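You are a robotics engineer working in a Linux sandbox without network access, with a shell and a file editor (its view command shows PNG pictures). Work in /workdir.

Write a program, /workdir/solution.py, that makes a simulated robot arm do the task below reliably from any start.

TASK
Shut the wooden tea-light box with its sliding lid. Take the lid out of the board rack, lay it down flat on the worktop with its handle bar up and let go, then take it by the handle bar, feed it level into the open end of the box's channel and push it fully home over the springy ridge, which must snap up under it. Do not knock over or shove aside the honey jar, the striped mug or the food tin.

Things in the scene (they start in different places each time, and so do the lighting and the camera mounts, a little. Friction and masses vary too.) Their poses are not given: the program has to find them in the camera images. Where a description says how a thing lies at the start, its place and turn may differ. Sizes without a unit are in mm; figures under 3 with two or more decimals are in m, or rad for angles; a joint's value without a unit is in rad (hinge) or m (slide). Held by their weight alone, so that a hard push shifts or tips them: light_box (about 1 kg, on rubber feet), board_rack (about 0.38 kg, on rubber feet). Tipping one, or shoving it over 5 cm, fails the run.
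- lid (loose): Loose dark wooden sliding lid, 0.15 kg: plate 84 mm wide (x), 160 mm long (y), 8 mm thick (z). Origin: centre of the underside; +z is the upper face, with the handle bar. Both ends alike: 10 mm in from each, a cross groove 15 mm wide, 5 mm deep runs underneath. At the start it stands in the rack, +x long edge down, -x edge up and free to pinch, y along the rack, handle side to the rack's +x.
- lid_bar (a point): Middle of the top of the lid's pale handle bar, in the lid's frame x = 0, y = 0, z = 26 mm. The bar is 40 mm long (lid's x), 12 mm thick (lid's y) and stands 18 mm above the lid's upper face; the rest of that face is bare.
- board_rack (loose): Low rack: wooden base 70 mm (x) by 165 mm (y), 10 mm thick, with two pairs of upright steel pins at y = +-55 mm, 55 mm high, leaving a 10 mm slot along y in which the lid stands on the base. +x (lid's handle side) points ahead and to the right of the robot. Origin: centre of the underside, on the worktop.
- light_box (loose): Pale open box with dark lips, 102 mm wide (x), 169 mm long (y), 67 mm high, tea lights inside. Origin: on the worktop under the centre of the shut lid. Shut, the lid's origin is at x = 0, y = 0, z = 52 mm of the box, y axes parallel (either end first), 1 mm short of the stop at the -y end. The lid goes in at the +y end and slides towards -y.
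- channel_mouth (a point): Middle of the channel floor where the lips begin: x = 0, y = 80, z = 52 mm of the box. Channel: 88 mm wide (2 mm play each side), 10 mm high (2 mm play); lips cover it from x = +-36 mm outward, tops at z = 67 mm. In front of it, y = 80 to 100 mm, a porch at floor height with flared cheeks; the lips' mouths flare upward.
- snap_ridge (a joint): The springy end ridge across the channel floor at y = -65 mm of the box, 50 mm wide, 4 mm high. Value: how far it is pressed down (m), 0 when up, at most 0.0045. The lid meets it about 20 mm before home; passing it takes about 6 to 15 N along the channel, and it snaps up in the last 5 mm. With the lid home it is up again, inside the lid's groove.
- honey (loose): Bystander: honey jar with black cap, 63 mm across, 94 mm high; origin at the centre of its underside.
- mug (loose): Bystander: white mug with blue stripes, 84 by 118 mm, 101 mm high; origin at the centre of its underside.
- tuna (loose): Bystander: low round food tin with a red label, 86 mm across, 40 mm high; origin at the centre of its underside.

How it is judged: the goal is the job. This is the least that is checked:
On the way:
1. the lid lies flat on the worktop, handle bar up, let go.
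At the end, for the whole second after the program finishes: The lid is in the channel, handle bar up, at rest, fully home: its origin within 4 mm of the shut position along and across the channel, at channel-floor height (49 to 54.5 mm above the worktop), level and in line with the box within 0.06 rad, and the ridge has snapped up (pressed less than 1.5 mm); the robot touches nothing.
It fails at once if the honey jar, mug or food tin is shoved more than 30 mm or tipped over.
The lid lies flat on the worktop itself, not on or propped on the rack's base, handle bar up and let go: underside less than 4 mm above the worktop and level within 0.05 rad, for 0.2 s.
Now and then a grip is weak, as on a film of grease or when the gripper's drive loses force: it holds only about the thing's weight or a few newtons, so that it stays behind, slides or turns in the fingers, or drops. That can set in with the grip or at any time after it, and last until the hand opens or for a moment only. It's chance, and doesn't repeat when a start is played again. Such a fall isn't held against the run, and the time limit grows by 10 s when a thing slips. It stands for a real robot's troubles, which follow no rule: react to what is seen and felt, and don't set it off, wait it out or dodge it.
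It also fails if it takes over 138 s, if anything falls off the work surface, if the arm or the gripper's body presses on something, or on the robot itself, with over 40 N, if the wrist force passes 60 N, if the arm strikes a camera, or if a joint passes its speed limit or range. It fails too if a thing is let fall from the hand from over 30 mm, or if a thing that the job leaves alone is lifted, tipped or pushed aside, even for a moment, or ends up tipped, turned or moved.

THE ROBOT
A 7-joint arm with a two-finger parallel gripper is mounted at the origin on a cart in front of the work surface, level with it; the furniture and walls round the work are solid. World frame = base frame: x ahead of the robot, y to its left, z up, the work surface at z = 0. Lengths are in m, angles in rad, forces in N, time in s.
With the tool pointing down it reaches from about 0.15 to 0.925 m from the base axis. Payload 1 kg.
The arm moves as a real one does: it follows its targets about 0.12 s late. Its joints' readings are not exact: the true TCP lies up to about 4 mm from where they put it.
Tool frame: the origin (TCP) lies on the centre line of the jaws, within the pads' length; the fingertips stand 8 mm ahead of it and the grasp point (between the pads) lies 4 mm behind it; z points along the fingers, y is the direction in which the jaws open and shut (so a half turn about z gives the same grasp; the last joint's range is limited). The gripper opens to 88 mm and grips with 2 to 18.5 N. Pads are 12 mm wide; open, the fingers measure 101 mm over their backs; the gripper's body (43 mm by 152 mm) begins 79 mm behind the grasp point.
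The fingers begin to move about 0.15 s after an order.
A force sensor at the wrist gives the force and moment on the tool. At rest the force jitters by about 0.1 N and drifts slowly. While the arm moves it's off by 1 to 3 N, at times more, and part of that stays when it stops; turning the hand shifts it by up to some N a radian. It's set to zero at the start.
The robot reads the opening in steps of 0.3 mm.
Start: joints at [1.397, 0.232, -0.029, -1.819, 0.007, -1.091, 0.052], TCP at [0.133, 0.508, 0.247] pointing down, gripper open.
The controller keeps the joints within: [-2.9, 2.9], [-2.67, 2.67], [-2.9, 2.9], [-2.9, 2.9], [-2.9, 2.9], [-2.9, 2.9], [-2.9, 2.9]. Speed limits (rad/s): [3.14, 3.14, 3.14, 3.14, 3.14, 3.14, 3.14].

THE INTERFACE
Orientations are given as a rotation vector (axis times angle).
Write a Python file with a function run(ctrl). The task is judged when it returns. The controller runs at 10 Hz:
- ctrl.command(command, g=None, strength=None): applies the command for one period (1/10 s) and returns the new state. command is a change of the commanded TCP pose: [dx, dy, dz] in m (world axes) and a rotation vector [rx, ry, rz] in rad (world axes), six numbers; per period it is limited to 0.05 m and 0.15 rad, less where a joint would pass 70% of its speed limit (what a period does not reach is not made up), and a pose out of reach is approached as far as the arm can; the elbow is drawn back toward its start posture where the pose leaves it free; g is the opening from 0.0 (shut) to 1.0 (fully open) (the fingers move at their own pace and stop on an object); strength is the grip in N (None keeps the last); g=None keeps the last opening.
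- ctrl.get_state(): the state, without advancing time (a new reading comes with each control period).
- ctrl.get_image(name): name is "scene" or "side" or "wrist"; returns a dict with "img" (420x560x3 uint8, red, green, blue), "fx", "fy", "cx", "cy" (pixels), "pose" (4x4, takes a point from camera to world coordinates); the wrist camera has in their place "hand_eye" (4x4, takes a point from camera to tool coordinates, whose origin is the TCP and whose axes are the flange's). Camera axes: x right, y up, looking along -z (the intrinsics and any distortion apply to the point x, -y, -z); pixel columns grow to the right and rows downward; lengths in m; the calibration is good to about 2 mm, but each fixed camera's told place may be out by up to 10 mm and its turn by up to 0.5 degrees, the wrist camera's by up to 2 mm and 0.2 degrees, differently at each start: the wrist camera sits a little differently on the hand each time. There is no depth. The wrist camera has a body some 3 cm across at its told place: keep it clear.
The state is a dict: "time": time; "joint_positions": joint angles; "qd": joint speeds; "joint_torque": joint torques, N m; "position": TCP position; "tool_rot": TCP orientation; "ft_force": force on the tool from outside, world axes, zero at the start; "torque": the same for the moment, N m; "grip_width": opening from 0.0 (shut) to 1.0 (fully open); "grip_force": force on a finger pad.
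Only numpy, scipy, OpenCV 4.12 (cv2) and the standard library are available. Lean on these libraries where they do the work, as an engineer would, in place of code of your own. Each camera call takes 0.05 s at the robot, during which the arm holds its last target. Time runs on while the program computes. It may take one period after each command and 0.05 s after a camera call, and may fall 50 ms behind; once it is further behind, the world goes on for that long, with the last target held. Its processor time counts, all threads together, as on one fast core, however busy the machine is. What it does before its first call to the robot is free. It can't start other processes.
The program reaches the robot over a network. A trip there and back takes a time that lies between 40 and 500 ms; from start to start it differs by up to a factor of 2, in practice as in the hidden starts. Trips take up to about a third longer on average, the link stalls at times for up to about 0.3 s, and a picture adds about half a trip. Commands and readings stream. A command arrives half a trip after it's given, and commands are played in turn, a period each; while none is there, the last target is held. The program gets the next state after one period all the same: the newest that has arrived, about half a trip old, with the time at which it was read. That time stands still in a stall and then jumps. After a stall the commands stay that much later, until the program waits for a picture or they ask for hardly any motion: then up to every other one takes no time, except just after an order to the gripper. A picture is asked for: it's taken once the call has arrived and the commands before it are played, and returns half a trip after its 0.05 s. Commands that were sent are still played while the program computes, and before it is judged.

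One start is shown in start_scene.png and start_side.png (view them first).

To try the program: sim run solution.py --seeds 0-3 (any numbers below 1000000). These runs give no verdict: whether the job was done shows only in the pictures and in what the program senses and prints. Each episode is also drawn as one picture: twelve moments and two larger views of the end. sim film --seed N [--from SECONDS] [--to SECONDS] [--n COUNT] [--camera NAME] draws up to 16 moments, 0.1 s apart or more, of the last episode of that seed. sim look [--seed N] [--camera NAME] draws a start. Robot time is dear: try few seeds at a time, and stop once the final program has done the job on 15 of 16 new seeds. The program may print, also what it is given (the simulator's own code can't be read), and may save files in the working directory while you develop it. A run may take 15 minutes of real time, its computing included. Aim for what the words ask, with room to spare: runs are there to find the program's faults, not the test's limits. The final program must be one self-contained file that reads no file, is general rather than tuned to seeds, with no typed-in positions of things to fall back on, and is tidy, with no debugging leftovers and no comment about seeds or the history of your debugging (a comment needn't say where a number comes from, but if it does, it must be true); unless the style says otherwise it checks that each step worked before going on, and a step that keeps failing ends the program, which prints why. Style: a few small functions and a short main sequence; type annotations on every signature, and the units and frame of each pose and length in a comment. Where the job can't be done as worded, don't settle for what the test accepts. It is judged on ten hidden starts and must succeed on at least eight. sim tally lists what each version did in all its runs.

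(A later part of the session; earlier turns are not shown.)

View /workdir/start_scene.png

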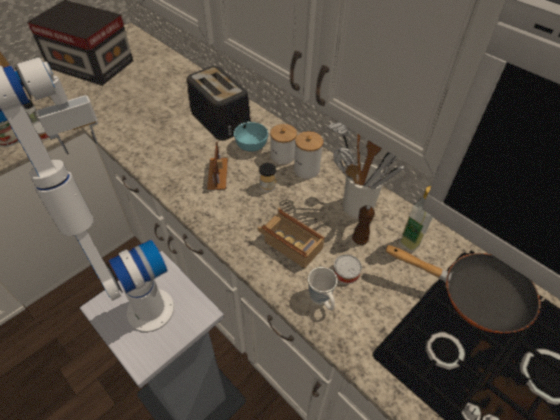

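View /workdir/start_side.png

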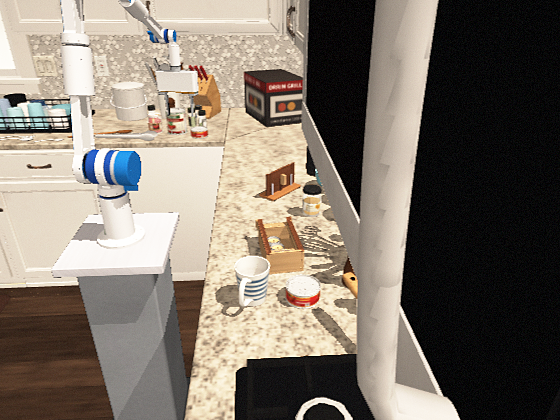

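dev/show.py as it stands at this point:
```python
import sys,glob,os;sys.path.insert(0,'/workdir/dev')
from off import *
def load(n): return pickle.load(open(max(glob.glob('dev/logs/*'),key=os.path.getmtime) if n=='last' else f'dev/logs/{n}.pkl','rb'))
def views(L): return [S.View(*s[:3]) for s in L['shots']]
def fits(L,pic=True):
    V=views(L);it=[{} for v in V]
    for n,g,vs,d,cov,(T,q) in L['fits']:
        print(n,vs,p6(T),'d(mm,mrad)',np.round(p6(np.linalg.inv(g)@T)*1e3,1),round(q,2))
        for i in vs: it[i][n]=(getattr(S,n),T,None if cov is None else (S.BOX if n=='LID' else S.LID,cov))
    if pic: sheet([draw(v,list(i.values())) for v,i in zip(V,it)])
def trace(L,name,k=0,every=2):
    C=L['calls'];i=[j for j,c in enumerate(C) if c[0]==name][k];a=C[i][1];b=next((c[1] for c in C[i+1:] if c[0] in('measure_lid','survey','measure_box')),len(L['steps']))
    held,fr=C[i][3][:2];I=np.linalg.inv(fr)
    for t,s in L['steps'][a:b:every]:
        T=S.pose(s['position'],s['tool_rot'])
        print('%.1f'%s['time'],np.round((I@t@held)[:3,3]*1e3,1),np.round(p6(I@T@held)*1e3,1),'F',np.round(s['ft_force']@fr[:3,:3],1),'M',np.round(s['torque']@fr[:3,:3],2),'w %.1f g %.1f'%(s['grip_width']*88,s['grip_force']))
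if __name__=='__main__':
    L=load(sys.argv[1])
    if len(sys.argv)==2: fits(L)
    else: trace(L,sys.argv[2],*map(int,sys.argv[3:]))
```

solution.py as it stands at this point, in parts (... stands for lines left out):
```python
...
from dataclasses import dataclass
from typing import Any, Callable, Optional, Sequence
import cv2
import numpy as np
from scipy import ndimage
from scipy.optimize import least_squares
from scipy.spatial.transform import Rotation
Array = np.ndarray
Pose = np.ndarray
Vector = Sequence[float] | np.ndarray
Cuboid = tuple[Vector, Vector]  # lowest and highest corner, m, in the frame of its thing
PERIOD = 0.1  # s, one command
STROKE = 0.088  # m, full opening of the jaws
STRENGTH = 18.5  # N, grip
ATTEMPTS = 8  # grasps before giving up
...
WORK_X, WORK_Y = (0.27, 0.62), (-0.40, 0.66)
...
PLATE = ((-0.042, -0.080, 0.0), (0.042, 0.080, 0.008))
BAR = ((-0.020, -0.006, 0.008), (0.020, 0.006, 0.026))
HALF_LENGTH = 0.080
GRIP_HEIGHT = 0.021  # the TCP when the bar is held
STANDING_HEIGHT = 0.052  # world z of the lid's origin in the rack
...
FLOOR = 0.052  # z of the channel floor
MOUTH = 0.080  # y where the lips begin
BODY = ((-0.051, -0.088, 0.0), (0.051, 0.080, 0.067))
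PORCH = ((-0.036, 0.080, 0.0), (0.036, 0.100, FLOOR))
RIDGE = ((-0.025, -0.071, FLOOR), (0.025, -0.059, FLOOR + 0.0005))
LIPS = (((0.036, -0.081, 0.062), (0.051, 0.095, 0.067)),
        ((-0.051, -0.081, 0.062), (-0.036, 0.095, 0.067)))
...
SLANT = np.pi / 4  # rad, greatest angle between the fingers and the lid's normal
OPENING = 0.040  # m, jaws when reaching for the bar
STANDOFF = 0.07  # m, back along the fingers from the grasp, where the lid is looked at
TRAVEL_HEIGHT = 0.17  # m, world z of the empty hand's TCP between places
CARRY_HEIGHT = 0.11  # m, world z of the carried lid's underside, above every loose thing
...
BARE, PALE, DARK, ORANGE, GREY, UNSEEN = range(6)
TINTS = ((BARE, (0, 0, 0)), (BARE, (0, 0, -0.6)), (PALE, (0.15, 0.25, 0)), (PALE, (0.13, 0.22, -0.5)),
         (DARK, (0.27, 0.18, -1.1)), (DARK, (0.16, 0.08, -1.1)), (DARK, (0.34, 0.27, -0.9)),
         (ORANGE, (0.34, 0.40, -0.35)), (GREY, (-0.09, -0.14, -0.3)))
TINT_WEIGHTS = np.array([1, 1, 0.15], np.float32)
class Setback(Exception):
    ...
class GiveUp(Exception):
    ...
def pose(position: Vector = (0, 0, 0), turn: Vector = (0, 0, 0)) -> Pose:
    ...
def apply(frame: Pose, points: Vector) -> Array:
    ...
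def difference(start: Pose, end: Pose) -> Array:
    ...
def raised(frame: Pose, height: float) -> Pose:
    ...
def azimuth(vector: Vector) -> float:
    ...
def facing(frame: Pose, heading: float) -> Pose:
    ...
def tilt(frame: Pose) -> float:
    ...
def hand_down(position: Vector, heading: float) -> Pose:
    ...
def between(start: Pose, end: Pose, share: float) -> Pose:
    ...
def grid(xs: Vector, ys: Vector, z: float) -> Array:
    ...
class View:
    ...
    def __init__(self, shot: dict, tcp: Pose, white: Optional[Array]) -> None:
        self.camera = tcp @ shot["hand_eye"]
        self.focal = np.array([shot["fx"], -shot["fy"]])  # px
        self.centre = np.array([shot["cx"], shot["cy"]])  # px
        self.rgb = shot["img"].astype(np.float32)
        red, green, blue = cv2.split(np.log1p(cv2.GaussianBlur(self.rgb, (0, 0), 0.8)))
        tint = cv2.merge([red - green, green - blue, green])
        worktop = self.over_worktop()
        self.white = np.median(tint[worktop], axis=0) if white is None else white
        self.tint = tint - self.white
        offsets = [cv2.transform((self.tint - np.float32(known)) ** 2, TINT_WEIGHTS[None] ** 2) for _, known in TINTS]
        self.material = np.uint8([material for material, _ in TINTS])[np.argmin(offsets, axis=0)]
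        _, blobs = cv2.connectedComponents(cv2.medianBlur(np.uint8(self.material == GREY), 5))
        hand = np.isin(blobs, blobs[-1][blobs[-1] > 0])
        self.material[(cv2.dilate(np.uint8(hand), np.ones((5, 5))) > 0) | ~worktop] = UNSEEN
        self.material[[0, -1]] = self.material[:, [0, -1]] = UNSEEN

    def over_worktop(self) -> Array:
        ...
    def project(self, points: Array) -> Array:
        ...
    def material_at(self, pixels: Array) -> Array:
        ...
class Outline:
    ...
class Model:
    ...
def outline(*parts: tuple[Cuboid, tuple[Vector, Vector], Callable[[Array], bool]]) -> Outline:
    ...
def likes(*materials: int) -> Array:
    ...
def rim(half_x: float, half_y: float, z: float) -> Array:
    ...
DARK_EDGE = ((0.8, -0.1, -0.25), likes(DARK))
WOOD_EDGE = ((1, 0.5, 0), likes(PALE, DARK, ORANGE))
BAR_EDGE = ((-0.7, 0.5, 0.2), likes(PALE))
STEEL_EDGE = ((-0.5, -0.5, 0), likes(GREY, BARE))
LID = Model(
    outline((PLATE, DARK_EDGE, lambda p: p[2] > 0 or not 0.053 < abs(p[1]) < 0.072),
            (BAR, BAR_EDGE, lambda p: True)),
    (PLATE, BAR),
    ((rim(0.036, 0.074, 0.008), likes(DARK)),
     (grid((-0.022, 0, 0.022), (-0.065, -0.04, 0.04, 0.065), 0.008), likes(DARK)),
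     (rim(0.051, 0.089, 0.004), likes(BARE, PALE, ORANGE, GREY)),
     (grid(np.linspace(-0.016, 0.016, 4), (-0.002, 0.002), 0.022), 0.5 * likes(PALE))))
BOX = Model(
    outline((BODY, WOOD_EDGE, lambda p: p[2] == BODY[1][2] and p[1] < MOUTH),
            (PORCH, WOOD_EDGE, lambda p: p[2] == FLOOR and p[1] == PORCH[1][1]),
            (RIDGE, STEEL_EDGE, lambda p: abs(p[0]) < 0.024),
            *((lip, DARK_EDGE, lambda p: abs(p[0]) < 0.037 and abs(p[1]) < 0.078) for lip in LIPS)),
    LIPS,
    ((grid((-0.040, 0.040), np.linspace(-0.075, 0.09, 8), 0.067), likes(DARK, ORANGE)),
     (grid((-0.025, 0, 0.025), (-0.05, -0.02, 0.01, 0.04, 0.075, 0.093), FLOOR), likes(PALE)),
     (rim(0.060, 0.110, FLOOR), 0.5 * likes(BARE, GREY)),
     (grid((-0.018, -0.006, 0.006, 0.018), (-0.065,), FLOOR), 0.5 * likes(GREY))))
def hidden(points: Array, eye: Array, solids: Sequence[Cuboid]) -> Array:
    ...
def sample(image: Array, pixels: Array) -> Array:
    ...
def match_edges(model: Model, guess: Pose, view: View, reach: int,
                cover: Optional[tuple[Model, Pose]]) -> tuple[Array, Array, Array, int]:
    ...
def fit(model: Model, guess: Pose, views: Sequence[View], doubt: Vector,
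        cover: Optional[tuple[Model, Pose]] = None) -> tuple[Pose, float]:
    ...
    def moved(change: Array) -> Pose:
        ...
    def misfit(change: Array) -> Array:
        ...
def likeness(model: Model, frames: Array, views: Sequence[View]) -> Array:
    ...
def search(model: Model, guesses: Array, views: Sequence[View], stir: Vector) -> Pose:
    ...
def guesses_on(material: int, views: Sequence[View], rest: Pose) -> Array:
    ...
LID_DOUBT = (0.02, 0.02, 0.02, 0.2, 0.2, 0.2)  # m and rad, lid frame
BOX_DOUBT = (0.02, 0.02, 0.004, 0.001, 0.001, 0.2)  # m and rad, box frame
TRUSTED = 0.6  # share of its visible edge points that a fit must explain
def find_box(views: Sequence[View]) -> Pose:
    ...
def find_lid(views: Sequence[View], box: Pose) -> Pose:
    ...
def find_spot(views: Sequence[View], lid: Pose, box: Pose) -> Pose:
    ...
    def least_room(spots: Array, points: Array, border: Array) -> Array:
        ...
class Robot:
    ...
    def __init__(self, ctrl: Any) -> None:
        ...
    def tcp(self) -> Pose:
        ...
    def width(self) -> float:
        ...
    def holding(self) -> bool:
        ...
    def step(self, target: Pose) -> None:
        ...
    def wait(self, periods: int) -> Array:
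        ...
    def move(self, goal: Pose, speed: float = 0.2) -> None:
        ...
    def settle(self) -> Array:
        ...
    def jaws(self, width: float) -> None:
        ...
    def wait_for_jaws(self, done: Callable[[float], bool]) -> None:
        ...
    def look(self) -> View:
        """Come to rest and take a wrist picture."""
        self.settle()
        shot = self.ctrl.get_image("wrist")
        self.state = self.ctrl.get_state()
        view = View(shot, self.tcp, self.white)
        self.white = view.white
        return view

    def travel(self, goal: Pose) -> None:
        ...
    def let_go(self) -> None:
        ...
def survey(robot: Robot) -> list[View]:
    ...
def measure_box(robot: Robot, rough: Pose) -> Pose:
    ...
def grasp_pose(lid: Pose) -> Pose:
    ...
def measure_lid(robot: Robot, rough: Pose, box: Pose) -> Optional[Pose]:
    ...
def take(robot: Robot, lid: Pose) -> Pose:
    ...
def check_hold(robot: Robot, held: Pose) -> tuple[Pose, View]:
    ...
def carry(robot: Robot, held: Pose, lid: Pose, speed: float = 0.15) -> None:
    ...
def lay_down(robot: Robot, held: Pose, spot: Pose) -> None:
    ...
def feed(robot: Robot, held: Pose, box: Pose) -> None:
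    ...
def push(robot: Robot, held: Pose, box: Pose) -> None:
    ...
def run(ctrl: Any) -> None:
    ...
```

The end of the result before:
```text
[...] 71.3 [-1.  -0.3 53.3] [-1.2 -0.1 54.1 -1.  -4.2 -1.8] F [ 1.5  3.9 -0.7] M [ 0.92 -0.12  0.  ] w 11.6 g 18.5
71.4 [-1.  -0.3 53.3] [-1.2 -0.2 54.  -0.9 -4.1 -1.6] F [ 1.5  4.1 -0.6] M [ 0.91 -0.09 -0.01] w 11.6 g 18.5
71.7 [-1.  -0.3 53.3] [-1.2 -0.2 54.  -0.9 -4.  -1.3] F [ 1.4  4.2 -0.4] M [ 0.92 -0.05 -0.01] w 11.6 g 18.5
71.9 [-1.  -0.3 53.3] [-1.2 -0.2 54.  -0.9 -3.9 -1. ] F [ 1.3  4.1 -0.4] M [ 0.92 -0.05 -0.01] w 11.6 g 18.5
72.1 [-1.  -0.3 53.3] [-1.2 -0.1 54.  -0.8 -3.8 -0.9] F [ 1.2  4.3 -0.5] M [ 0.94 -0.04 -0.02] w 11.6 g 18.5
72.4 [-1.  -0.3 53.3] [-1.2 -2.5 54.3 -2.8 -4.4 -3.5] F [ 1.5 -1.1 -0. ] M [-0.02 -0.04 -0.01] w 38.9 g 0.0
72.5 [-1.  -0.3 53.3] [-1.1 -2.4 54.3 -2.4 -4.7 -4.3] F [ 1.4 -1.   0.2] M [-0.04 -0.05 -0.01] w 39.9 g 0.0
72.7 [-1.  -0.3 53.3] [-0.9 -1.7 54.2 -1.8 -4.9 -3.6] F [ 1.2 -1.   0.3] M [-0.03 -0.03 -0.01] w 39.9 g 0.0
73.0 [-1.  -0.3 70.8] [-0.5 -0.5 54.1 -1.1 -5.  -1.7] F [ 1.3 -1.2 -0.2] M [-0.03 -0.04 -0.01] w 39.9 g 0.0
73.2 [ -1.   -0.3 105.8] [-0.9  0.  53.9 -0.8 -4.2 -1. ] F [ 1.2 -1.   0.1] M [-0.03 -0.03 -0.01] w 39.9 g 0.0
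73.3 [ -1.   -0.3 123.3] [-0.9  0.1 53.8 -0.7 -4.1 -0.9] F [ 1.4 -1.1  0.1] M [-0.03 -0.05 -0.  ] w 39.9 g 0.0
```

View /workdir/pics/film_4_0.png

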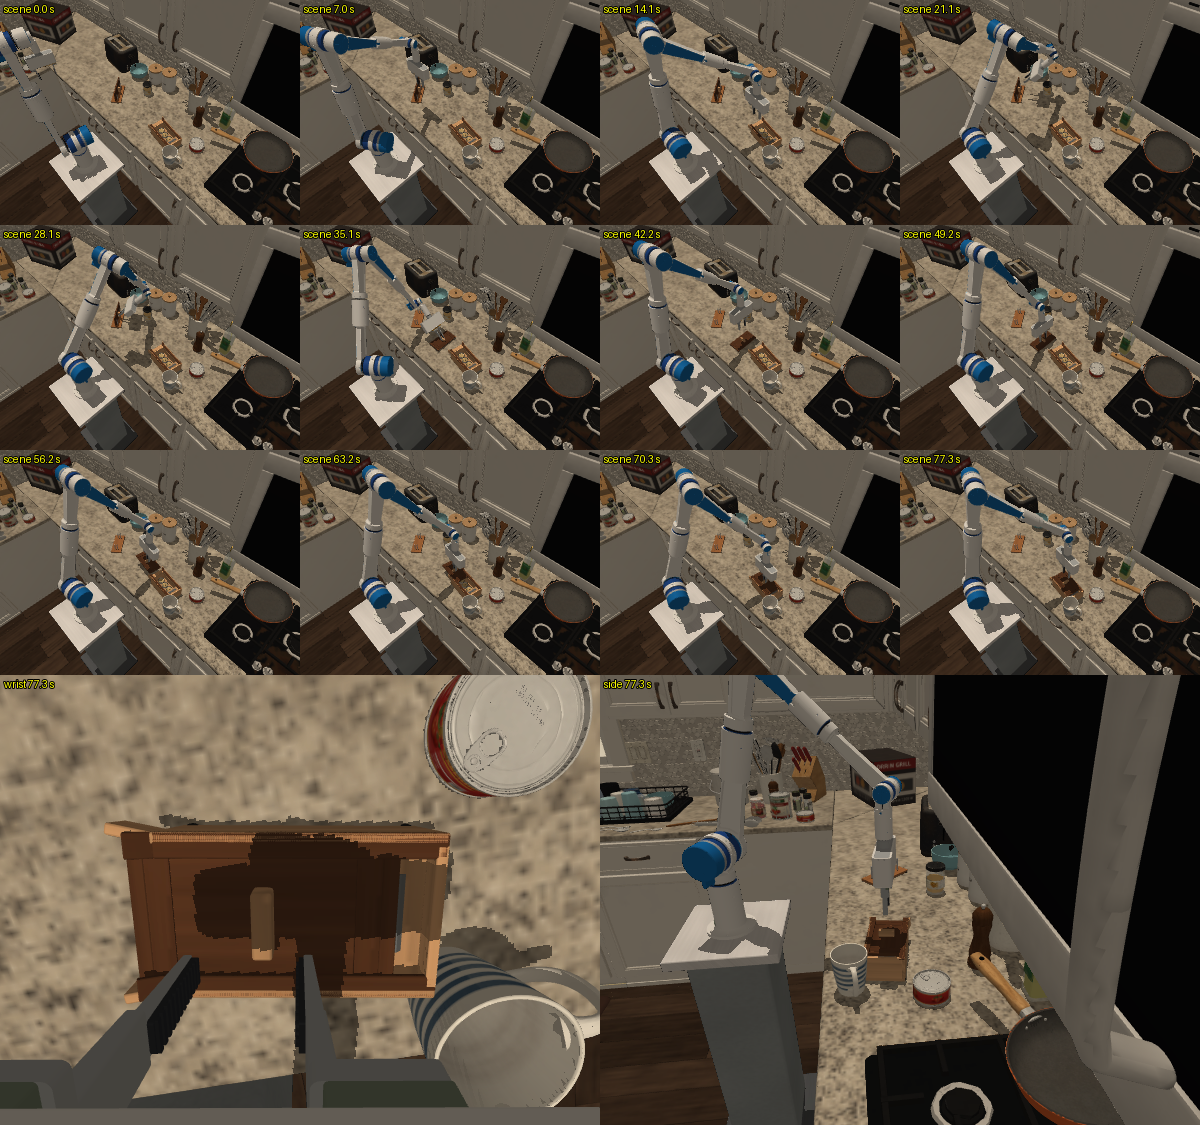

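```bash
cd /workdir; python3 - <<'E'
s=open('solution.py').read()
def rep(a,b):
    global s
    assert s.count(a)==1,a
    s=s.replace(a,b)
rep('''        self.tint = tint - self.white
''','''        self.tint = tint - self.white
        plain = worktop & (abs(self.tint[..., 0]) < 0.04) & (abs(self.tint[..., 1]) < 0.06)
        if plain.sum() > 2000:  # the exposure changes from picture to picture
            self.tint[..., 2] -= np.percentile(self.tint[..., 2][plain], 75) - 0.08
''')
rep('''        view = View(shot, self.tcp, self.white)
''','''        if self.white is None:
            self.target = self.tcp  # from here on, targets and readings share one zero
        view = View(shot, self.tcp, self.white)
''')
open('solution.py','w').write(s)
E
cat > dev/x1.py <<'E'
def push(robot, held, box):
    y = (np.linalg.inv(box) @ robot.target @ held)[1, 3]
    z = FLOOR+.001
    def go(): robot.step(box @ pose((0, y, z)) @ np.linalg.inv(held))
    free = robot.settle()
    while y>.055:
        y-=.0025; go()
    robot.settle(); fit(BOX,box,[robot.look()],BOX_DOUBT,(LID,robot.tcp@held))
    for want,n,dy in ((10,30,0),(10,20,.0007),(20,25,0),(20,62,.0007),(20,12,0),(0,15,0)):
        for i in range(n):
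            F=(robot.state['ft_force']-free)@box[:3,:3]
            z=(np.linalg.inv(box)@robot.tcp@held)[2,3]-np.clip(8e-5*(want-F[2]),-.002,.002)
            y-=dy;go()
        if dy: pass
    b,_=fit(BOX,box,[robot.look()],BOX_DOUBT,(LID,robot.tcp@held));print('box moved',difference(box,b))
E
python3 dev/mk.py dev/x1.py; sim run dev/w.py --seeds 0; python3 dev/show.py last;  python3 dev/show.py last push 0 2 | tail -n +22
```

View /workdir/dev/m.png

```text
seed 0: ran (89.8 s, 0.83 s of it while the program computed)
  peaks (forces smoothed over 0.04 s; joint_speed as a share of its limit): {'wrist_N': 17.79, 'joint_speed': 0.49}
  printed:
    box moved [ 0.0025 -0.0005  0.0002  0.0001 -0.      0.0018]
    [-0.0021 -0.0011  0.0523  0.0131  0.0144  0.0025]
    log 27152766 survey@0 measure_box@13 measure_lid@17 take@24 lay_down@29 check_hold@32 measure_lid@39 take@44 feed@49 check_hold@52 push@57 measure_lid@86
seed 0 drawn, picture: /workdir/pics/film_5_0.png
1 run
BOX [0, 1, 2] [ 0.4384 -0.2037 -0.0001  0.0002  0.0001 -0.1836] d(mm,mrad) [  1.3  -3.5  -0.1   0.2   0.1 -17.7] 0.88
BOX [3] [ 0.439  -0.2042  0.0009 -0.0115  0.0014 -0.1785] d(mm,mrad) [  0.7  -0.4   1.  -11.7   0.2   5.1] 0.82
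LID [0, 1, 2] [ 0.4667  0.2941  0.0497  0.6928  1.4614 -0.6873] d(mm,mrad) [  2.3   3.1   0.4 -12.7   4.    1.8] 0.61
LID [0, 1, 2] [ 0.4628  0.2973 -0.0146  0.0136  0.0226 -0.8803] d(mm,mrad) [ -9.6  -1.4 -14.6   2.4  25.4   7.3] 0.41
LID [0, 1, 2] [ 0.4662  0.2924 -0.0024  0.6507 -0.3094  2.1872] d(mm,mrad) [ -18.4   -7.7  -19.9 -136.   256.5  247.6] 0.35
LID [4] [ 0.468   0.2941  0.0526  0.6826  1.473  -0.6865] d(mm,mrad) [-2.9  1.1  0.7 -8.3  6.  -9.3] 0.89
LID [5] [ 0.4611  0.0204  0.0406 -0.0042  0.0006 -1.5509] d(mm,mrad) [-0.4  1.1  0.6 -3.  -2.3  5.6] 0.93
LID [6] [ 0.4611  0.0191  0.0004  0.0006  0.0043 -1.5642] d(mm,mrad) [ 0.9  1.1  0.4 -2.3  3.1 -7.6] 0.97
LID [7] [ 0.4722 -0.0181  0.0627  0.0894 -0.0076 -0.1772] d(mm,mrad) [-0.4 -1.7  0.2  1.1  0.1  1.1] 0.97
BOX [7] [ 0.4374 -0.2039  0.0013 -0.0114  0.0014 -0.1782] d(mm,mrad) [-1.6 -0.   0.4  0.  -0.   0.3] 0.47
BOX [8] [ 0.4387 -0.2018  0.0006 -0.0114  0.0013 -0.1772] d(mm,mrad) [ 0.9  2.3 -0.6  0.  -0.1  1. ] 0.48
BOX [9] [ 0.44   -0.2044  0.0014 -0.0113  0.0013 -0.1764] d(mm,mrad) [ 2.6 -0.1  0.2  0.1 -0.   1.8] 0.35
LID [10] [ 0.4369 -0.2043  0.0532  0.0029  0.0146 -0.1761] d(mm,mrad) [-2.1 -1.1  0.3 13.1 14.4  2.5] 0.89
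61.5 [-0.  85.5 53. ] [ -0.2 104.   52.9   0.    0.1   0.1] F [ 1.2 -1.1 -1.4] M [-0.02 -0.04 -0.01] w 11.6 g 18.5
61.7 [-0.  80.5 53. ] [-0.3 98.5 52.8  0.   0.3  0.1] F [ 1.5 -0.9 -1.9] M [-0.03 -0.04 -0.02] w 11.6 g 18.5
61.9 [-0.  75.5 53. ] [-0.5 94.2 52.8  0.   0.4  0.1] F [ 1.3 -0.8 -1.1] M [ 0.   -0.05 -0.01] w 11.6 g 18.5
62.0 [-0.  70.5 53. ] [-0.6 91.3 52.8  0.   0.3  0.2] F [ 1.1 -0.8 -1.4] M [ 0.   -0.05 -0.02] w 11.6 g 18.5
62.3 [-0.  65.5 53. ] [-0.3 85.  53.1  0.1 -0.1 -0. ] F [ 1.4 -0.7 -1.7] M [ 0.   -0.04 -0.04] w 11.6 g 18.5
62.6 [-0.  60.5 53. ] [-0.  77.8 53.4  0.2 -0.7  0.1] F [ 1.2 -1.1 -2.3] M [ 0.06 -0.06 -0.02] w 11.6 g 18.5
62.7 [-0.  55.5 53. ] [-0.  73.9 53.3  0.2 -0.7  0.2] F [ 1.7 -1.  -2.8] M [ 0.08 -0.06 -0.02] w 11.6 g 18.5
62.9 [ 0. 53. 53.] [ 0.  69.8 53.2  0.  -0.4  0.1] F [ 1.5 -0.7 -2.2] M [ 0.06 -0.06 -0.02] w 11.6 g 18.5
63.1 [ 0. 53. 53.] [ 0.  63.9 53.1 -0.  -0.2  0. ] F [ 1.4 -0.9 -1.9] M [ 0.04 -0.07 -0.02] w 11.6 g 18.5
63.3 [ 0. 53. 53.] [-0.  58.7 53.  -0.  -0.   0.1] F [ 1.2 -0.8 -2.4] M [ 0.03 -0.06 -0.02] w 11.6 g 18.5
63.6 [ 0. 53. 53.] [-0.1 53.3 53.  -0.1  0.  -0.4] F [ 1.6 -1.1 -2.3] M [ 0.02 -0.07 -0.01] w 11.6 g 18.5
63.8 [ 0. 53. 53.] [-0.  53.  52.9 -0.   0.3  0.3] F [ 1.1 -1.1 -1.9] M [ 0.01 -0.05 -0.02] w 11.6 g 18.5
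64.0 [ 0. 53. 53.] [-0.  53.  52.9 -0.1  0.4  0.8] F [ 1.2 -1.1 -1.2] M [ 0.01 -0.04 -0.02] w 11.6 g 18.5
64.2 [ 0. 53. 53.] [ 0.1 53.  52.9 -0.1  0.5  0.5] F [ 1.  -1.  -0.4] M [ 0.02 -0.02 -0.02] w 11.6 g 18.5
64.4 [ 0. 53. 53.] [ 0.2 53.  52.8 -0.   0.6  0.2] F [ 0.9 -1.  -0.2] M [ 0.03 -0.01 -0.01] w 11.6 g 18.5
65.4 [-0.  53.  52.1] [ 0.1 53.1 53.   0.  -0.3  0.2] F [ 1.4 -1.  -2. ] M [ 0.04 -0.1  -0.02] w 11.6 g 18.5
65.5 [-0.  53.  52.1] [ 0.1 53.1 53.   0.  -0.3  0.2] F [ 1.4 -0.9 -2.2] M [ 0.02 -0.08 -0.01] w 11.6 g 18.5
65.8 [-0.  53.  52.1] [-0.  53.  52.9  0.  -0.2  0. ] F [ 1.6 -1.  -1.8] M [ 0.04 -0.08 -0.02] w 11.6 g 18.5
66.0 [-0.  53.  52.2] [ 0.2 52.9 52.9 -0.1 -0.9 -0. ] F [ 1.1 -1.2 -0.6] M [-0.01 -0.01  0.01] w 11.6 g 18.5
66.2 [-0.  53.  52.2] [ 0.2 52.9 52.8 -0.1 -1.3 -0.1] F [ 1.3 -1.3 -0.2] M [-0.01 -0.03 -0.  ] w 11.6 g 18.5
66.4 [-0.  53.  52.1] [ 0.2 52.8 52.6 -0.2 -1.  -0.2] F [ 1.  -1.5  1.2] M [ 0.01  0.   -0.01] w 11.6 g 18.5
66.6 [-0. 53. 52.] [ 0.3 52.7 52.5 -0.2 -0.8 -0.3] F [ 0.8 -1.8  1.9] M [ 0.01  0.06 -0.01] w 11.6 g 18.5
66.8 [-0. 53. 52.] [ 0.2 52.7 52.4 -0.3 -0.6 -0.2] F [ 0.8 -2.   2.6] M [-0.01  0.03  0.01] w 11.6 g 18.6
67.0 [-0. 53. 52.] [ 0.2 52.7 52.4 -0.3 -0.7 -0.3] F [ 0.9 -2.2  3.4] M [-0.04  0.03 -0.  ] w 11.6 g 18.6
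67.2 [-0.  53.  51.9] [ 0.2 52.7 52.3 -0.3 -0.7 -0.3] F [ 0.8 -2.7  4. ] M [-0.08  0.03 -0.01] w 11.6 g 18.6
67.4 [-0.  53.  51.9] [ 0.2 52.7 52.2 -0.3 -0.7 -0.3] F [ 1.  -2.8  4.4] M [-0.12  0.02  0.01] w 11.6 g 18.6
67.5 [-0.  53.  51.9] [ 0.3 52.9 52.2 -0.1 -0.7 -0.1] F [ 0.8 -2.8  4.7] M [-0.08  0.02 -0.01] w 11.6 g 18.6
67.7 [-0.  53.  51.9] [ 0.3 52.9 52.2 -0.1 -0.7 -0.1] F [ 1.2 -2.9  5. ] M [-0.1  -0.01 -0.01] w 11.6 g 18.6
68.0 [-0.  53.  51.9] [ 0.3 52.9 52.1 -0.2 -0.7 -0.1] F [ 1.  -2.9  5.6] M [-0.09  0.02 -0.  ] w 11.6 g 18.6
68.1 [-0.  53.  51.9] [ 0.3 52.9 52.1 -0.1 -0.6 -0.1] F [ 0.9 -2.9  5.8] M [-0.08  0.02  0.  ] w 11.6 g 18.6
68.3 [-0.  51.6 51.9] [ 0.3 52.9 52.1 -0.2 -0.6 -0.1] F [ 0.6 -2.7  6.3] M [-0.06  0.07  0.  ] w 11.6 g 18.6
68.5 [-0.  50.2 51.9] [ 0.3 52.9 52.1 -0.2 -0.5 -0.1] F [ 0.9 -3.   6.2] M [-0.12  0.01 -0.02] w 11.6 g 18.6
68.8 [-0.  48.8 51.9] [ 0.3 52.9 52.1 -0.2 -0.5 -0.2] F [ 0.6 -2.9  6.4] M [-0.09  0.08 -0.02] w 11.6 g 18.6
69.0 [-0.  47.4 52. ] [ 0.3 52.9 52.   0.4 -0.4  0.2] F [-0.5 -0.9  9.3] M [ 0.24  0.26 -0.03] w 11.6 g 18.6
69.2 [-0.  46.  52.2] [ 0.3 52.9 52.   1.3 -0.2  1.7] F [-0.5  0.8 11.8] M [ 0.52  0.27 -0.04] w 11.6 g 18.6
69.3 [-0.  44.6 52.4] [ 0.3 52.9 52.   2.3 -0.   3. ] F [-0.8  2.5 13.9] M [ 0.8   0.34 -0.06] w 11.6 g 18.6
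69.5 [-0.  43.2 52.1] [ 0.5 51.6 52.   2.4 -0.7  3.9] F [1.5 1.5 8.3] M [ 0.61 -0.07 -0.01] w 11.6 g 18.6
69.8 [-0.  41.8 52. ] [ 0.4 50.1 52.   2.3 -0.7  3.6] F [1.7 1.  7.3] M [ 0.55 -0.09 -0.03] w 11.6 g 18.6
70.0 [ 0.  40.4 51.9] [ 0.2 48.5 52.   2.3 -0.7  3.4] F [1.6 1.2 6.2] M [ 0.51 -0.09 -0.03] w 11.6 g 18.6
70.2 [-0.  39.  51.8] [ 0.  46.9 52.   2.4 -0.4  3.3] F [1.4 1.2 7.7] M [ 0.56 -0.02 -0.02] w 11.6 g 18.6
70.4 [-0.  39.  51.1] [ 0.2 45.6 52.   2.3 -0.7  3.4] F [0.7 1.4 8.1] M [ 0.59 -0.01 -0.02] w 11.6 g 18.6
70.6 [-0.  39.  51.1] [ 0.3 44.1 52.   2.3 -0.9  3.4] F [1.2 1.5 8.3] M [ 0.62 -0.02 -0.02] w 11.6 g 18.6
70.8 [-0.  39.  51.1] [ 0.4 43.  52.   2.3 -1.1  3.4] F [1.1 1.7 8.5] M [ 0.63 -0.02 -0.01] w 11.6 g 18.6
70.9 [-0.  39.  51.2] [ 0.5 42.4 51.9  2.4 -0.9  3.4] F [-0.   2.  12.5] M [ 0.7   0.22 -0.01] w 11.6 g 18.6
71.2 [-0.  39.  51.4] [ 0.5 42.4 51.9  2.5 -0.9  3.4] F [-0.5  2.  13. ] M [ 0.7   0.27 -0.01] w 11.6 g 18.6
71.4 [-0.  39.  51.5] [ 0.5 42.4 51.9  2.6 -0.9  3.4] F [-0.8  2.1 13.5] M [ 0.71  0.32 -0.03] w 11.6 g 18.6
71.5 [-0.  39.  51.5] [ 0.5 42.4 51.9  2.6 -0.9  3.4] F [-0.8  2.2 13.9] M [ 0.73  0.33 -0.02] w 11.6 g 18.6
71.7 [-0.  39.  51.5] [ 0.5 42.4 51.9  2.6 -0.8  3.7] F [-0.8  2.2 14. ] M [ 0.73  0.34 -0.02] w 11.6 g 18.6
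71.9 [-0.  39.  51.5] [ 0.5 42.4 51.9  2.6 -0.7  3.8] F [-0.8  2.1 14.3] M [ 0.73  0.33 -0.02] w 11.6 g 18.6
72.1 [-0.  39.  51.5] [ 0.5 42.4 51.9  2.6 -0.6  3.9] F [-0.9  2.  14.3] M [ 0.73  0.32 -0.02] w 11.6 g 18.6
72.4 [-0.  39.  51.5] [ 0.5 42.4 51.9  2.6 -0.6  4. ] F [-0.8  2.2 14.4] M [ 0.73  0.33 -0.02] w 11.6 g 18.6
72.6 [-0.  39.  51.6] [ 0.5 42.4 51.9  2.6 -0.5  4. ] F [-1.   2.2 14.8] M [ 0.73  0.34 -0.03] w 11.6 g 18.6
72.7 [-0.  38.3 51.6] [ 0.5 42.4 51.9  2.6 -0.5  4. ] F [-0.7  2.1 14.8] M [ 0.72  0.36 -0.04] w 11.6 g 18.6
73.0 [-0.  36.9 51.6] [ 0.5 42.4 51.9  2.6 -0.4  4. ] F [-1.1  2.1 15. ] M [ 0.73  0.35 -0.04] w 11.6 g 18.6
73.2 [-0.  35.5 51.6] [ 0.5 42.4 51.9  2.6 -0.4  4. ] F [-1.   2.2 15.2] M [ 0.74  0.35 -0.04] w 11.6 g 18.6
73.3 [-0.  34.1 51.6] [ 0.5 42.4 51.9  2.6 -0.3  3.9] F [-1.1  2.5 14.7] M [ 0.79  0.38 -0.04] w 11.6 g 18.6
73.5 [-0.  32.7 51.4] [ 0.7 41.4 51.9  2.7 -1.   3.9] F [ 1.   1.6 10.1] M [ 0.67 -0.01 -0.01] w 11.6 g 18.6
73.6 [-0.  31.3 51.1] [ 0.7 40.2 51.9  2.7 -1.3  3.7] F [1.3 1.5 8.8] M [ 0.61 -0.07 -0.02] w 11.6 g 18.6
74.0 [-0.  29.9 51.1] [ 0.8 38.1 51.9  2.6 -1.6  3.8] F [1.  1.5 9.1] M [ 0.63 -0.03 -0.02] w 11.6 g 18.6
74.2 [-0.  28.5 51.1] [ 0.9 36.8 51.9  2.6 -1.7  4. ] F [0.9 1.8 9.7] M [ 0.66 -0.   -0.01] w 11.6 g 18.6
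74.4 [-0.  27.1 51.2] [ 1.  35.7 51.8  2.6 -1.9  4.1] F [ 0.7  1.9 10.7] M [ 0.7   0.02 -0.02] w 11.6 g 18.6
74.5 [-0.  25.7 51.2] [ 1.2 34.4 51.8  2.5 -2.2  4.3] F [ 0.7  2.1 10.9] M [ 0.71  0.02 -0.01] w 11.6 g 18.6
74.8 [-0.  24.3 51.2] [ 1.3 32.7 51.8  2.4 -2.5  4.3] F [ 0.7  2.2 10.6] M [ 0.71 -0.02 -0.02] w 11.6 g 18.6
75.0 [-0.  22.9 51.2] [ 1.4 31.5 51.8  2.4 -2.6  4.3] F [ 0.9  1.9 10.2] M [ 0.7  -0.02  0.01] w 11.6 g 18.6
75.2 [-0.  21.5 51.1] [ 1.4 30.3 51.8  2.4 -2.8  4.3] F [1.1 2.2 9.9] M [ 0.68 -0.02 -0.  ] w 11.6 g 18.6
75.3 [-0.  20.1 51.1] [ 1.4 29.1 51.8  2.3 -2.9  4.3] F [1.3 2.  9.9] M [ 0.69 -0.03 -0.02] w 11.6 g 18.6
75.6 [-0.  18.7 51.1] [ 1.4 27.3 51.8  2.3 -2.9  4.3] F [ 1.4  2.  10. ] M [ 0.69 -0.04 -0.01] w 11.6 g 18.6
75.7 [-0.  17.3 51.1] [ 1.4 26.4 51.8  2.3 -2.9  4.2] F [ 1.3  1.9 10.2] M [ 0.7  -0.04 -0.  ] w 11.6 g 18.6
76.0 [-0.  15.9 51.1] [ 1.5 24.4 51.7  2.3 -3.   4.2] F [ 1.2  1.8 10.3] M [ 0.69 -0.02 -0.03] w 11.6 g 18.6
76.2 [ 0.  14.5 51. ] [ 1.5 23.  51.7  2.2 -3.   4.2] F [ 1.2  1.9 10. ] M [ 0.71 -0.04 -0.02] w 11.6 g 18.6
76.4 [-0.  13.1 51.1] [ 1.5 22.3 51.7  2.9 -2.7  5. ] F [ 0.7  3.6 11.1] M [ 0.95  0.02 -0.04] w 11.6 g 18.6
76.5 [-0.  11.7 51.1] [ 1.5 22.2 51.7  3.3 -2.6  5.3] F [ 0.7  4.3 11.3] M [ 1.06  0.04 -0.03] w 11.6 g 18.6
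76.6 [-0.  10.3 51.1] [ 1.6 21.8 51.7  4.  -2.4  6.2] F [ 0.3  4.9 11.9] M [ 1.19  0.08 -0.05] w 11.6 g 18.6
76.9 [-0.   8.9 51.2] [ 1.8 20.6 51.7  4.5 -2.5  7. ] F [ 0.3  5.6 12.1] M [ 1.33  0.06 -0.06] w 11.6 g 18.6
77.2 [-0.   7.5 51.2] [ 2.  19.2 51.8  4.8 -2.8  7.6] F [ 0.6  6.  12.4] M [ 1.39  0.05 -0.06] w 11.6 g 18.6
77.4 [-0.   6.1 51.4] [ 2.2 18.1 51.9  5.  -3.   8. ] F [ 0.7  6.8 12.9] M [ 1.45  0.07 -0.06] w 11.6 g 18.6
77.5 [-0.   4.7 51.5] [ 2.3 17.3 52.   5.2 -3.2  8.3] F [ 0.5  7.  13.3] M [ 1.48  0.08 -0.07] w 11.6 g 18.5
77.7 [-0.   3.3 51.6] [ 2.5 16.3 52.1  5.3 -3.4  8.6] F [ 0.5  7.3 13.8] M [ 1.52  0.08 -0.08] w 11.6 g 18.5
78.0 [-0.   1.9 51.7] [ 2.6 15.2 52.2  5.9 -3.4  9.2] F [ 0.5  8.4 14.3] M [ 1.68  0.09 -0.07] w 11.6 g 18.5
78.1 [-0.   0.5 51.9] [ 2.7 14.6 52.3  6.3 -3.3  9.6] F [ 0.3  8.8 14.4] M [ 1.75  0.1  -0.09] w 11.6 g 18.5
78.4 [-0.  -0.9 51.9] [ 2.5 10.1 52.6  3.9 -3.5  8.4] F [ 0.8  2.7 12.6] M [ 0.61  0.06 -0.05] w 11.6 g 18.5
78.6 [ 0.  -2.3 52. ] [ 2.5  8.3 52.5  3.8 -3.8  7.6] F [ 0.9  2.9 12.3] M [ 0.67  0.03 -0.03] w 11.6 g 18.5
78.7 [-0.  -3.7 52. ] [ 2.5  7.2 52.5  3.8 -3.8  7.5] F [ 1.   3.4 11.2] M [ 0.67 -0.01 -0.03] w 11.6 g 18.5
78.9 [-0.  -4.4 51.9] [ 2.4  6.2 52.5  3.8 -3.6  7.5] F [ 1.3  3.1 10.8] M [ 0.67 -0.04 -0.02] w 11.6 g 18.5
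79.2 [-0.  -4.4 51.9] [ 2.3  2.9 52.5  1.8 -3.6  8. ] F [ 1.7 -3.1  5.7] M [-0.45 -0.15 -0.03] w 11.6 g 18.5
79.4 [-0.  -4.4 50.5] [ 0.6 -0.1 51.5  2.  -0.5  3.7] F [2.3 0.3 5. ] M [ 0.4  -0.2  -0.01] w 11.6 g 18.6
79.5 [-0.  -4.4 50.3] [ 0.4 -0.6 51.5  1.8 -0.2  3.1] F [2.3 0.3 3.8] M [ 0.39 -0.24 -0.03] w 11.6 g 18.6
79.8 [ 0.  -4.4 50.3] [-0.1 -1.9 51.5  2.3  0.9  1.7] F [2.6 4.6 4.5] M [ 1.18 -0.3  -0.09] w 11.6 g 18.6
80.0 [-0.  -4.4 50.5] [-0.1 -2.  51.4  2.4  1.3  1.7] F [ 0.9  5.4 10.1] M [ 1.33  0.02 -0.1 ] w 11.6 g 18.6
80.1 [-0.  -4.4 52.4] [-0.1 -2.  51.4  2.4  1.3  1.7] F [-0.1  5.9 12. ] M [ 1.39  0.21 -0.09] w 11.6 g 18.6
80.3 [-0.  -4.4 52.5] [-0.1 -2.  51.4  2.4  1.3  1.7] F [-0.2  5.8 12.1] M [ 1.4   0.25 -0.1 ] w 11.6 g 18.6
80.5 [-0.  -4.4 52.5] [-0.1 -2.  51.4  2.4  1.3  1.6] F [-0.2  6.2 12.3] M [ 1.48  0.24 -0.09] w 11.6 g 18.6
80.8 [-0.  -4.4 52.5] [-0.1 -2.  51.4  2.5  1.6  1.6] F [1.2 5.8 9. ] M [ 1.4  -0.02 -0.09] w 11.6 g 18.6
81.0 [ 0.  -4.4 52.1] [-0.2 -2.  51.5  2.6  2.1  1.6] F [2.5 5.1 5.7] M [ 1.26 -0.27 -0.09] w 11.6 g 18.6
81.1 [-0.  -4.4 52. ] [-0.2 -2.  51.5  2.6  2.2  1.7] F [2.2 5.2 5.8] M [ 1.28 -0.25 -0.1 ] w 11.6 g 18.6
81.2 [-0.  -4.4 52. ] [-0.2 -2.  51.5  2.7  2.2  1.8] F [2.6 5.2 5.9] M [ 1.3  -0.26 -0.1 ] w 11.6 g 18.6
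81.5 [-0.  -4.4 52.1] [-0.2 -2.  51.5  2.7  2.3  1.8] F [2.1 5.2 6.3] M [ 1.3  -0.22 -0.08] w 11.6 g 18.6
81.8 [-0.  -4.4 52.1] [-0.2 -2.  51.5  2.7  2.3  1.7] F [2.  5.3 6.6] M [ 1.31 -0.18 -0.09] w 11.6 g 18.6
82.0 [-0.  -4.4 52.1] [-0.1 -2.  51.5  2.7  2.3  1.7] F [1.8 5.5 7. ] M [ 1.33 -0.15 -0.1 ] w 11.6 g 18.6
82.1 [-0.  -4.4 52.1] [-0.1 -2.  51.5  2.7  2.3  1.7] F [1.8 5.4 7.1] M [ 1.33 -0.14 -0.11] w 11.6 g 18.6
82.4 [-0.  -4.4 52.1] [-0.2 -2.  51.5  2.7  2.4  1.7] F [1.6 5.5 7.4] M [ 1.35 -0.12 -0.11] w 11.6 g 18.6
82.5 [-0.  -4.4 52.1] [-0.1 -2.  51.5  2.7  2.4  1.7] F [1.4 5.4 7.6] M [ 1.34 -0.1  -0.1 ] w 11.6 g 18.6
82.6 [-0.  -4.4 52.1] [-0.2 -2.  51.4  2.8  2.4  1.7] F [1.5 5.5 7.6] M [ 1.37 -0.11 -0.1 ] w 11.6 g 18.6
82.9 [-0.  -4.4 52.1] [-0.1 -2.  51.5  2.8  2.4  1.7] F [1.4 5.5 7.9] M [ 1.36 -0.06 -0.09] w 11.6 g 18.6
83.2 [-0.  -4.4 52.1] [-0.1 -2.  51.4  2.8  2.4  1.7] F [1.3 5.6 7.9] M [ 1.37 -0.07 -0.09] w 11.6 g 18.6
83.3 [-0.  -4.4 52.1] [-0.1 -2.  51.5  2.8  2.4  1.7] F [1.3 5.8 8.1] M [ 1.36 -0.06 -0.11] w 11.6 g 18.6
83.6 [-0.  -4.4 52.1] [-0.1 -2.  51.4  2.8  2.5  1.7] F [1.1 5.7 8.3] M [ 1.38 -0.03 -0.1 ] w 11.6 g 18.6
84.8 [-0.  -4.4 52.1] [-0.1 -2.  51.4  2.8  2.5  1.7] F [0.9 5.8 8.7] M [ 1.39  0.01 -0.09] w 11.6 g 18.6
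85.0 [-0.  -4.4 52.1] [-0.1 -2.  51.4  2.8  2.5  1.7] F [1.1 5.8 8.5] M [ 1.38  0.01 -0.1 ] w 11.6 g 18.6
85.1 [-0.  -4.4 52.1] [-0.2 -3.2 51.4  0.4  2.4  3.2] F [ 1.5 -1.4  0.6] M [-0.07 -0.04 -0.01] w 14.6 g 0.0
85.3 [-0.  -4.4 52.1] [-1.1 -5.7 51.3 -0.6  2.5 -1.3] F [ 1.1 -0.9  0.2] M [-0.03 -0.05 -0.01] w 39.6 g 0.0
85.5 [-0.  -4.4 52.1] [-1.1 -5.7 51.3 -0.4  2.3 -2. ] F [ 1.2 -1.   0.1] M [-0.02 -0.05 -0.02] w 39.9 g 0.0
85.8 [ 0.1 -4.4 69.6] [-0.9 -5.8 51.7 -0.4  1.2 -2.6] F [ 1.3 -1.   0.2] M [-0.04 -0.04 -0.02] w 39.9 g 0.0
86.0 [  0.2  -4.3 104.6] [-0.8 -5.8 51.9 -0.5  0.6 -2.8] F [ 1.3 -1.1  0.2] M [-0.02 -0.04 -0.02] w 39.9 g 0.0
86.1 [  0.2  -4.3 122.1] [-0.7 -5.8 52.1 -0.5  0.3 -2.9] F [ 1.1 -0.9 -0.4] M [-0.03 -0.05 -0.01] w 39.9 g 0.0
```

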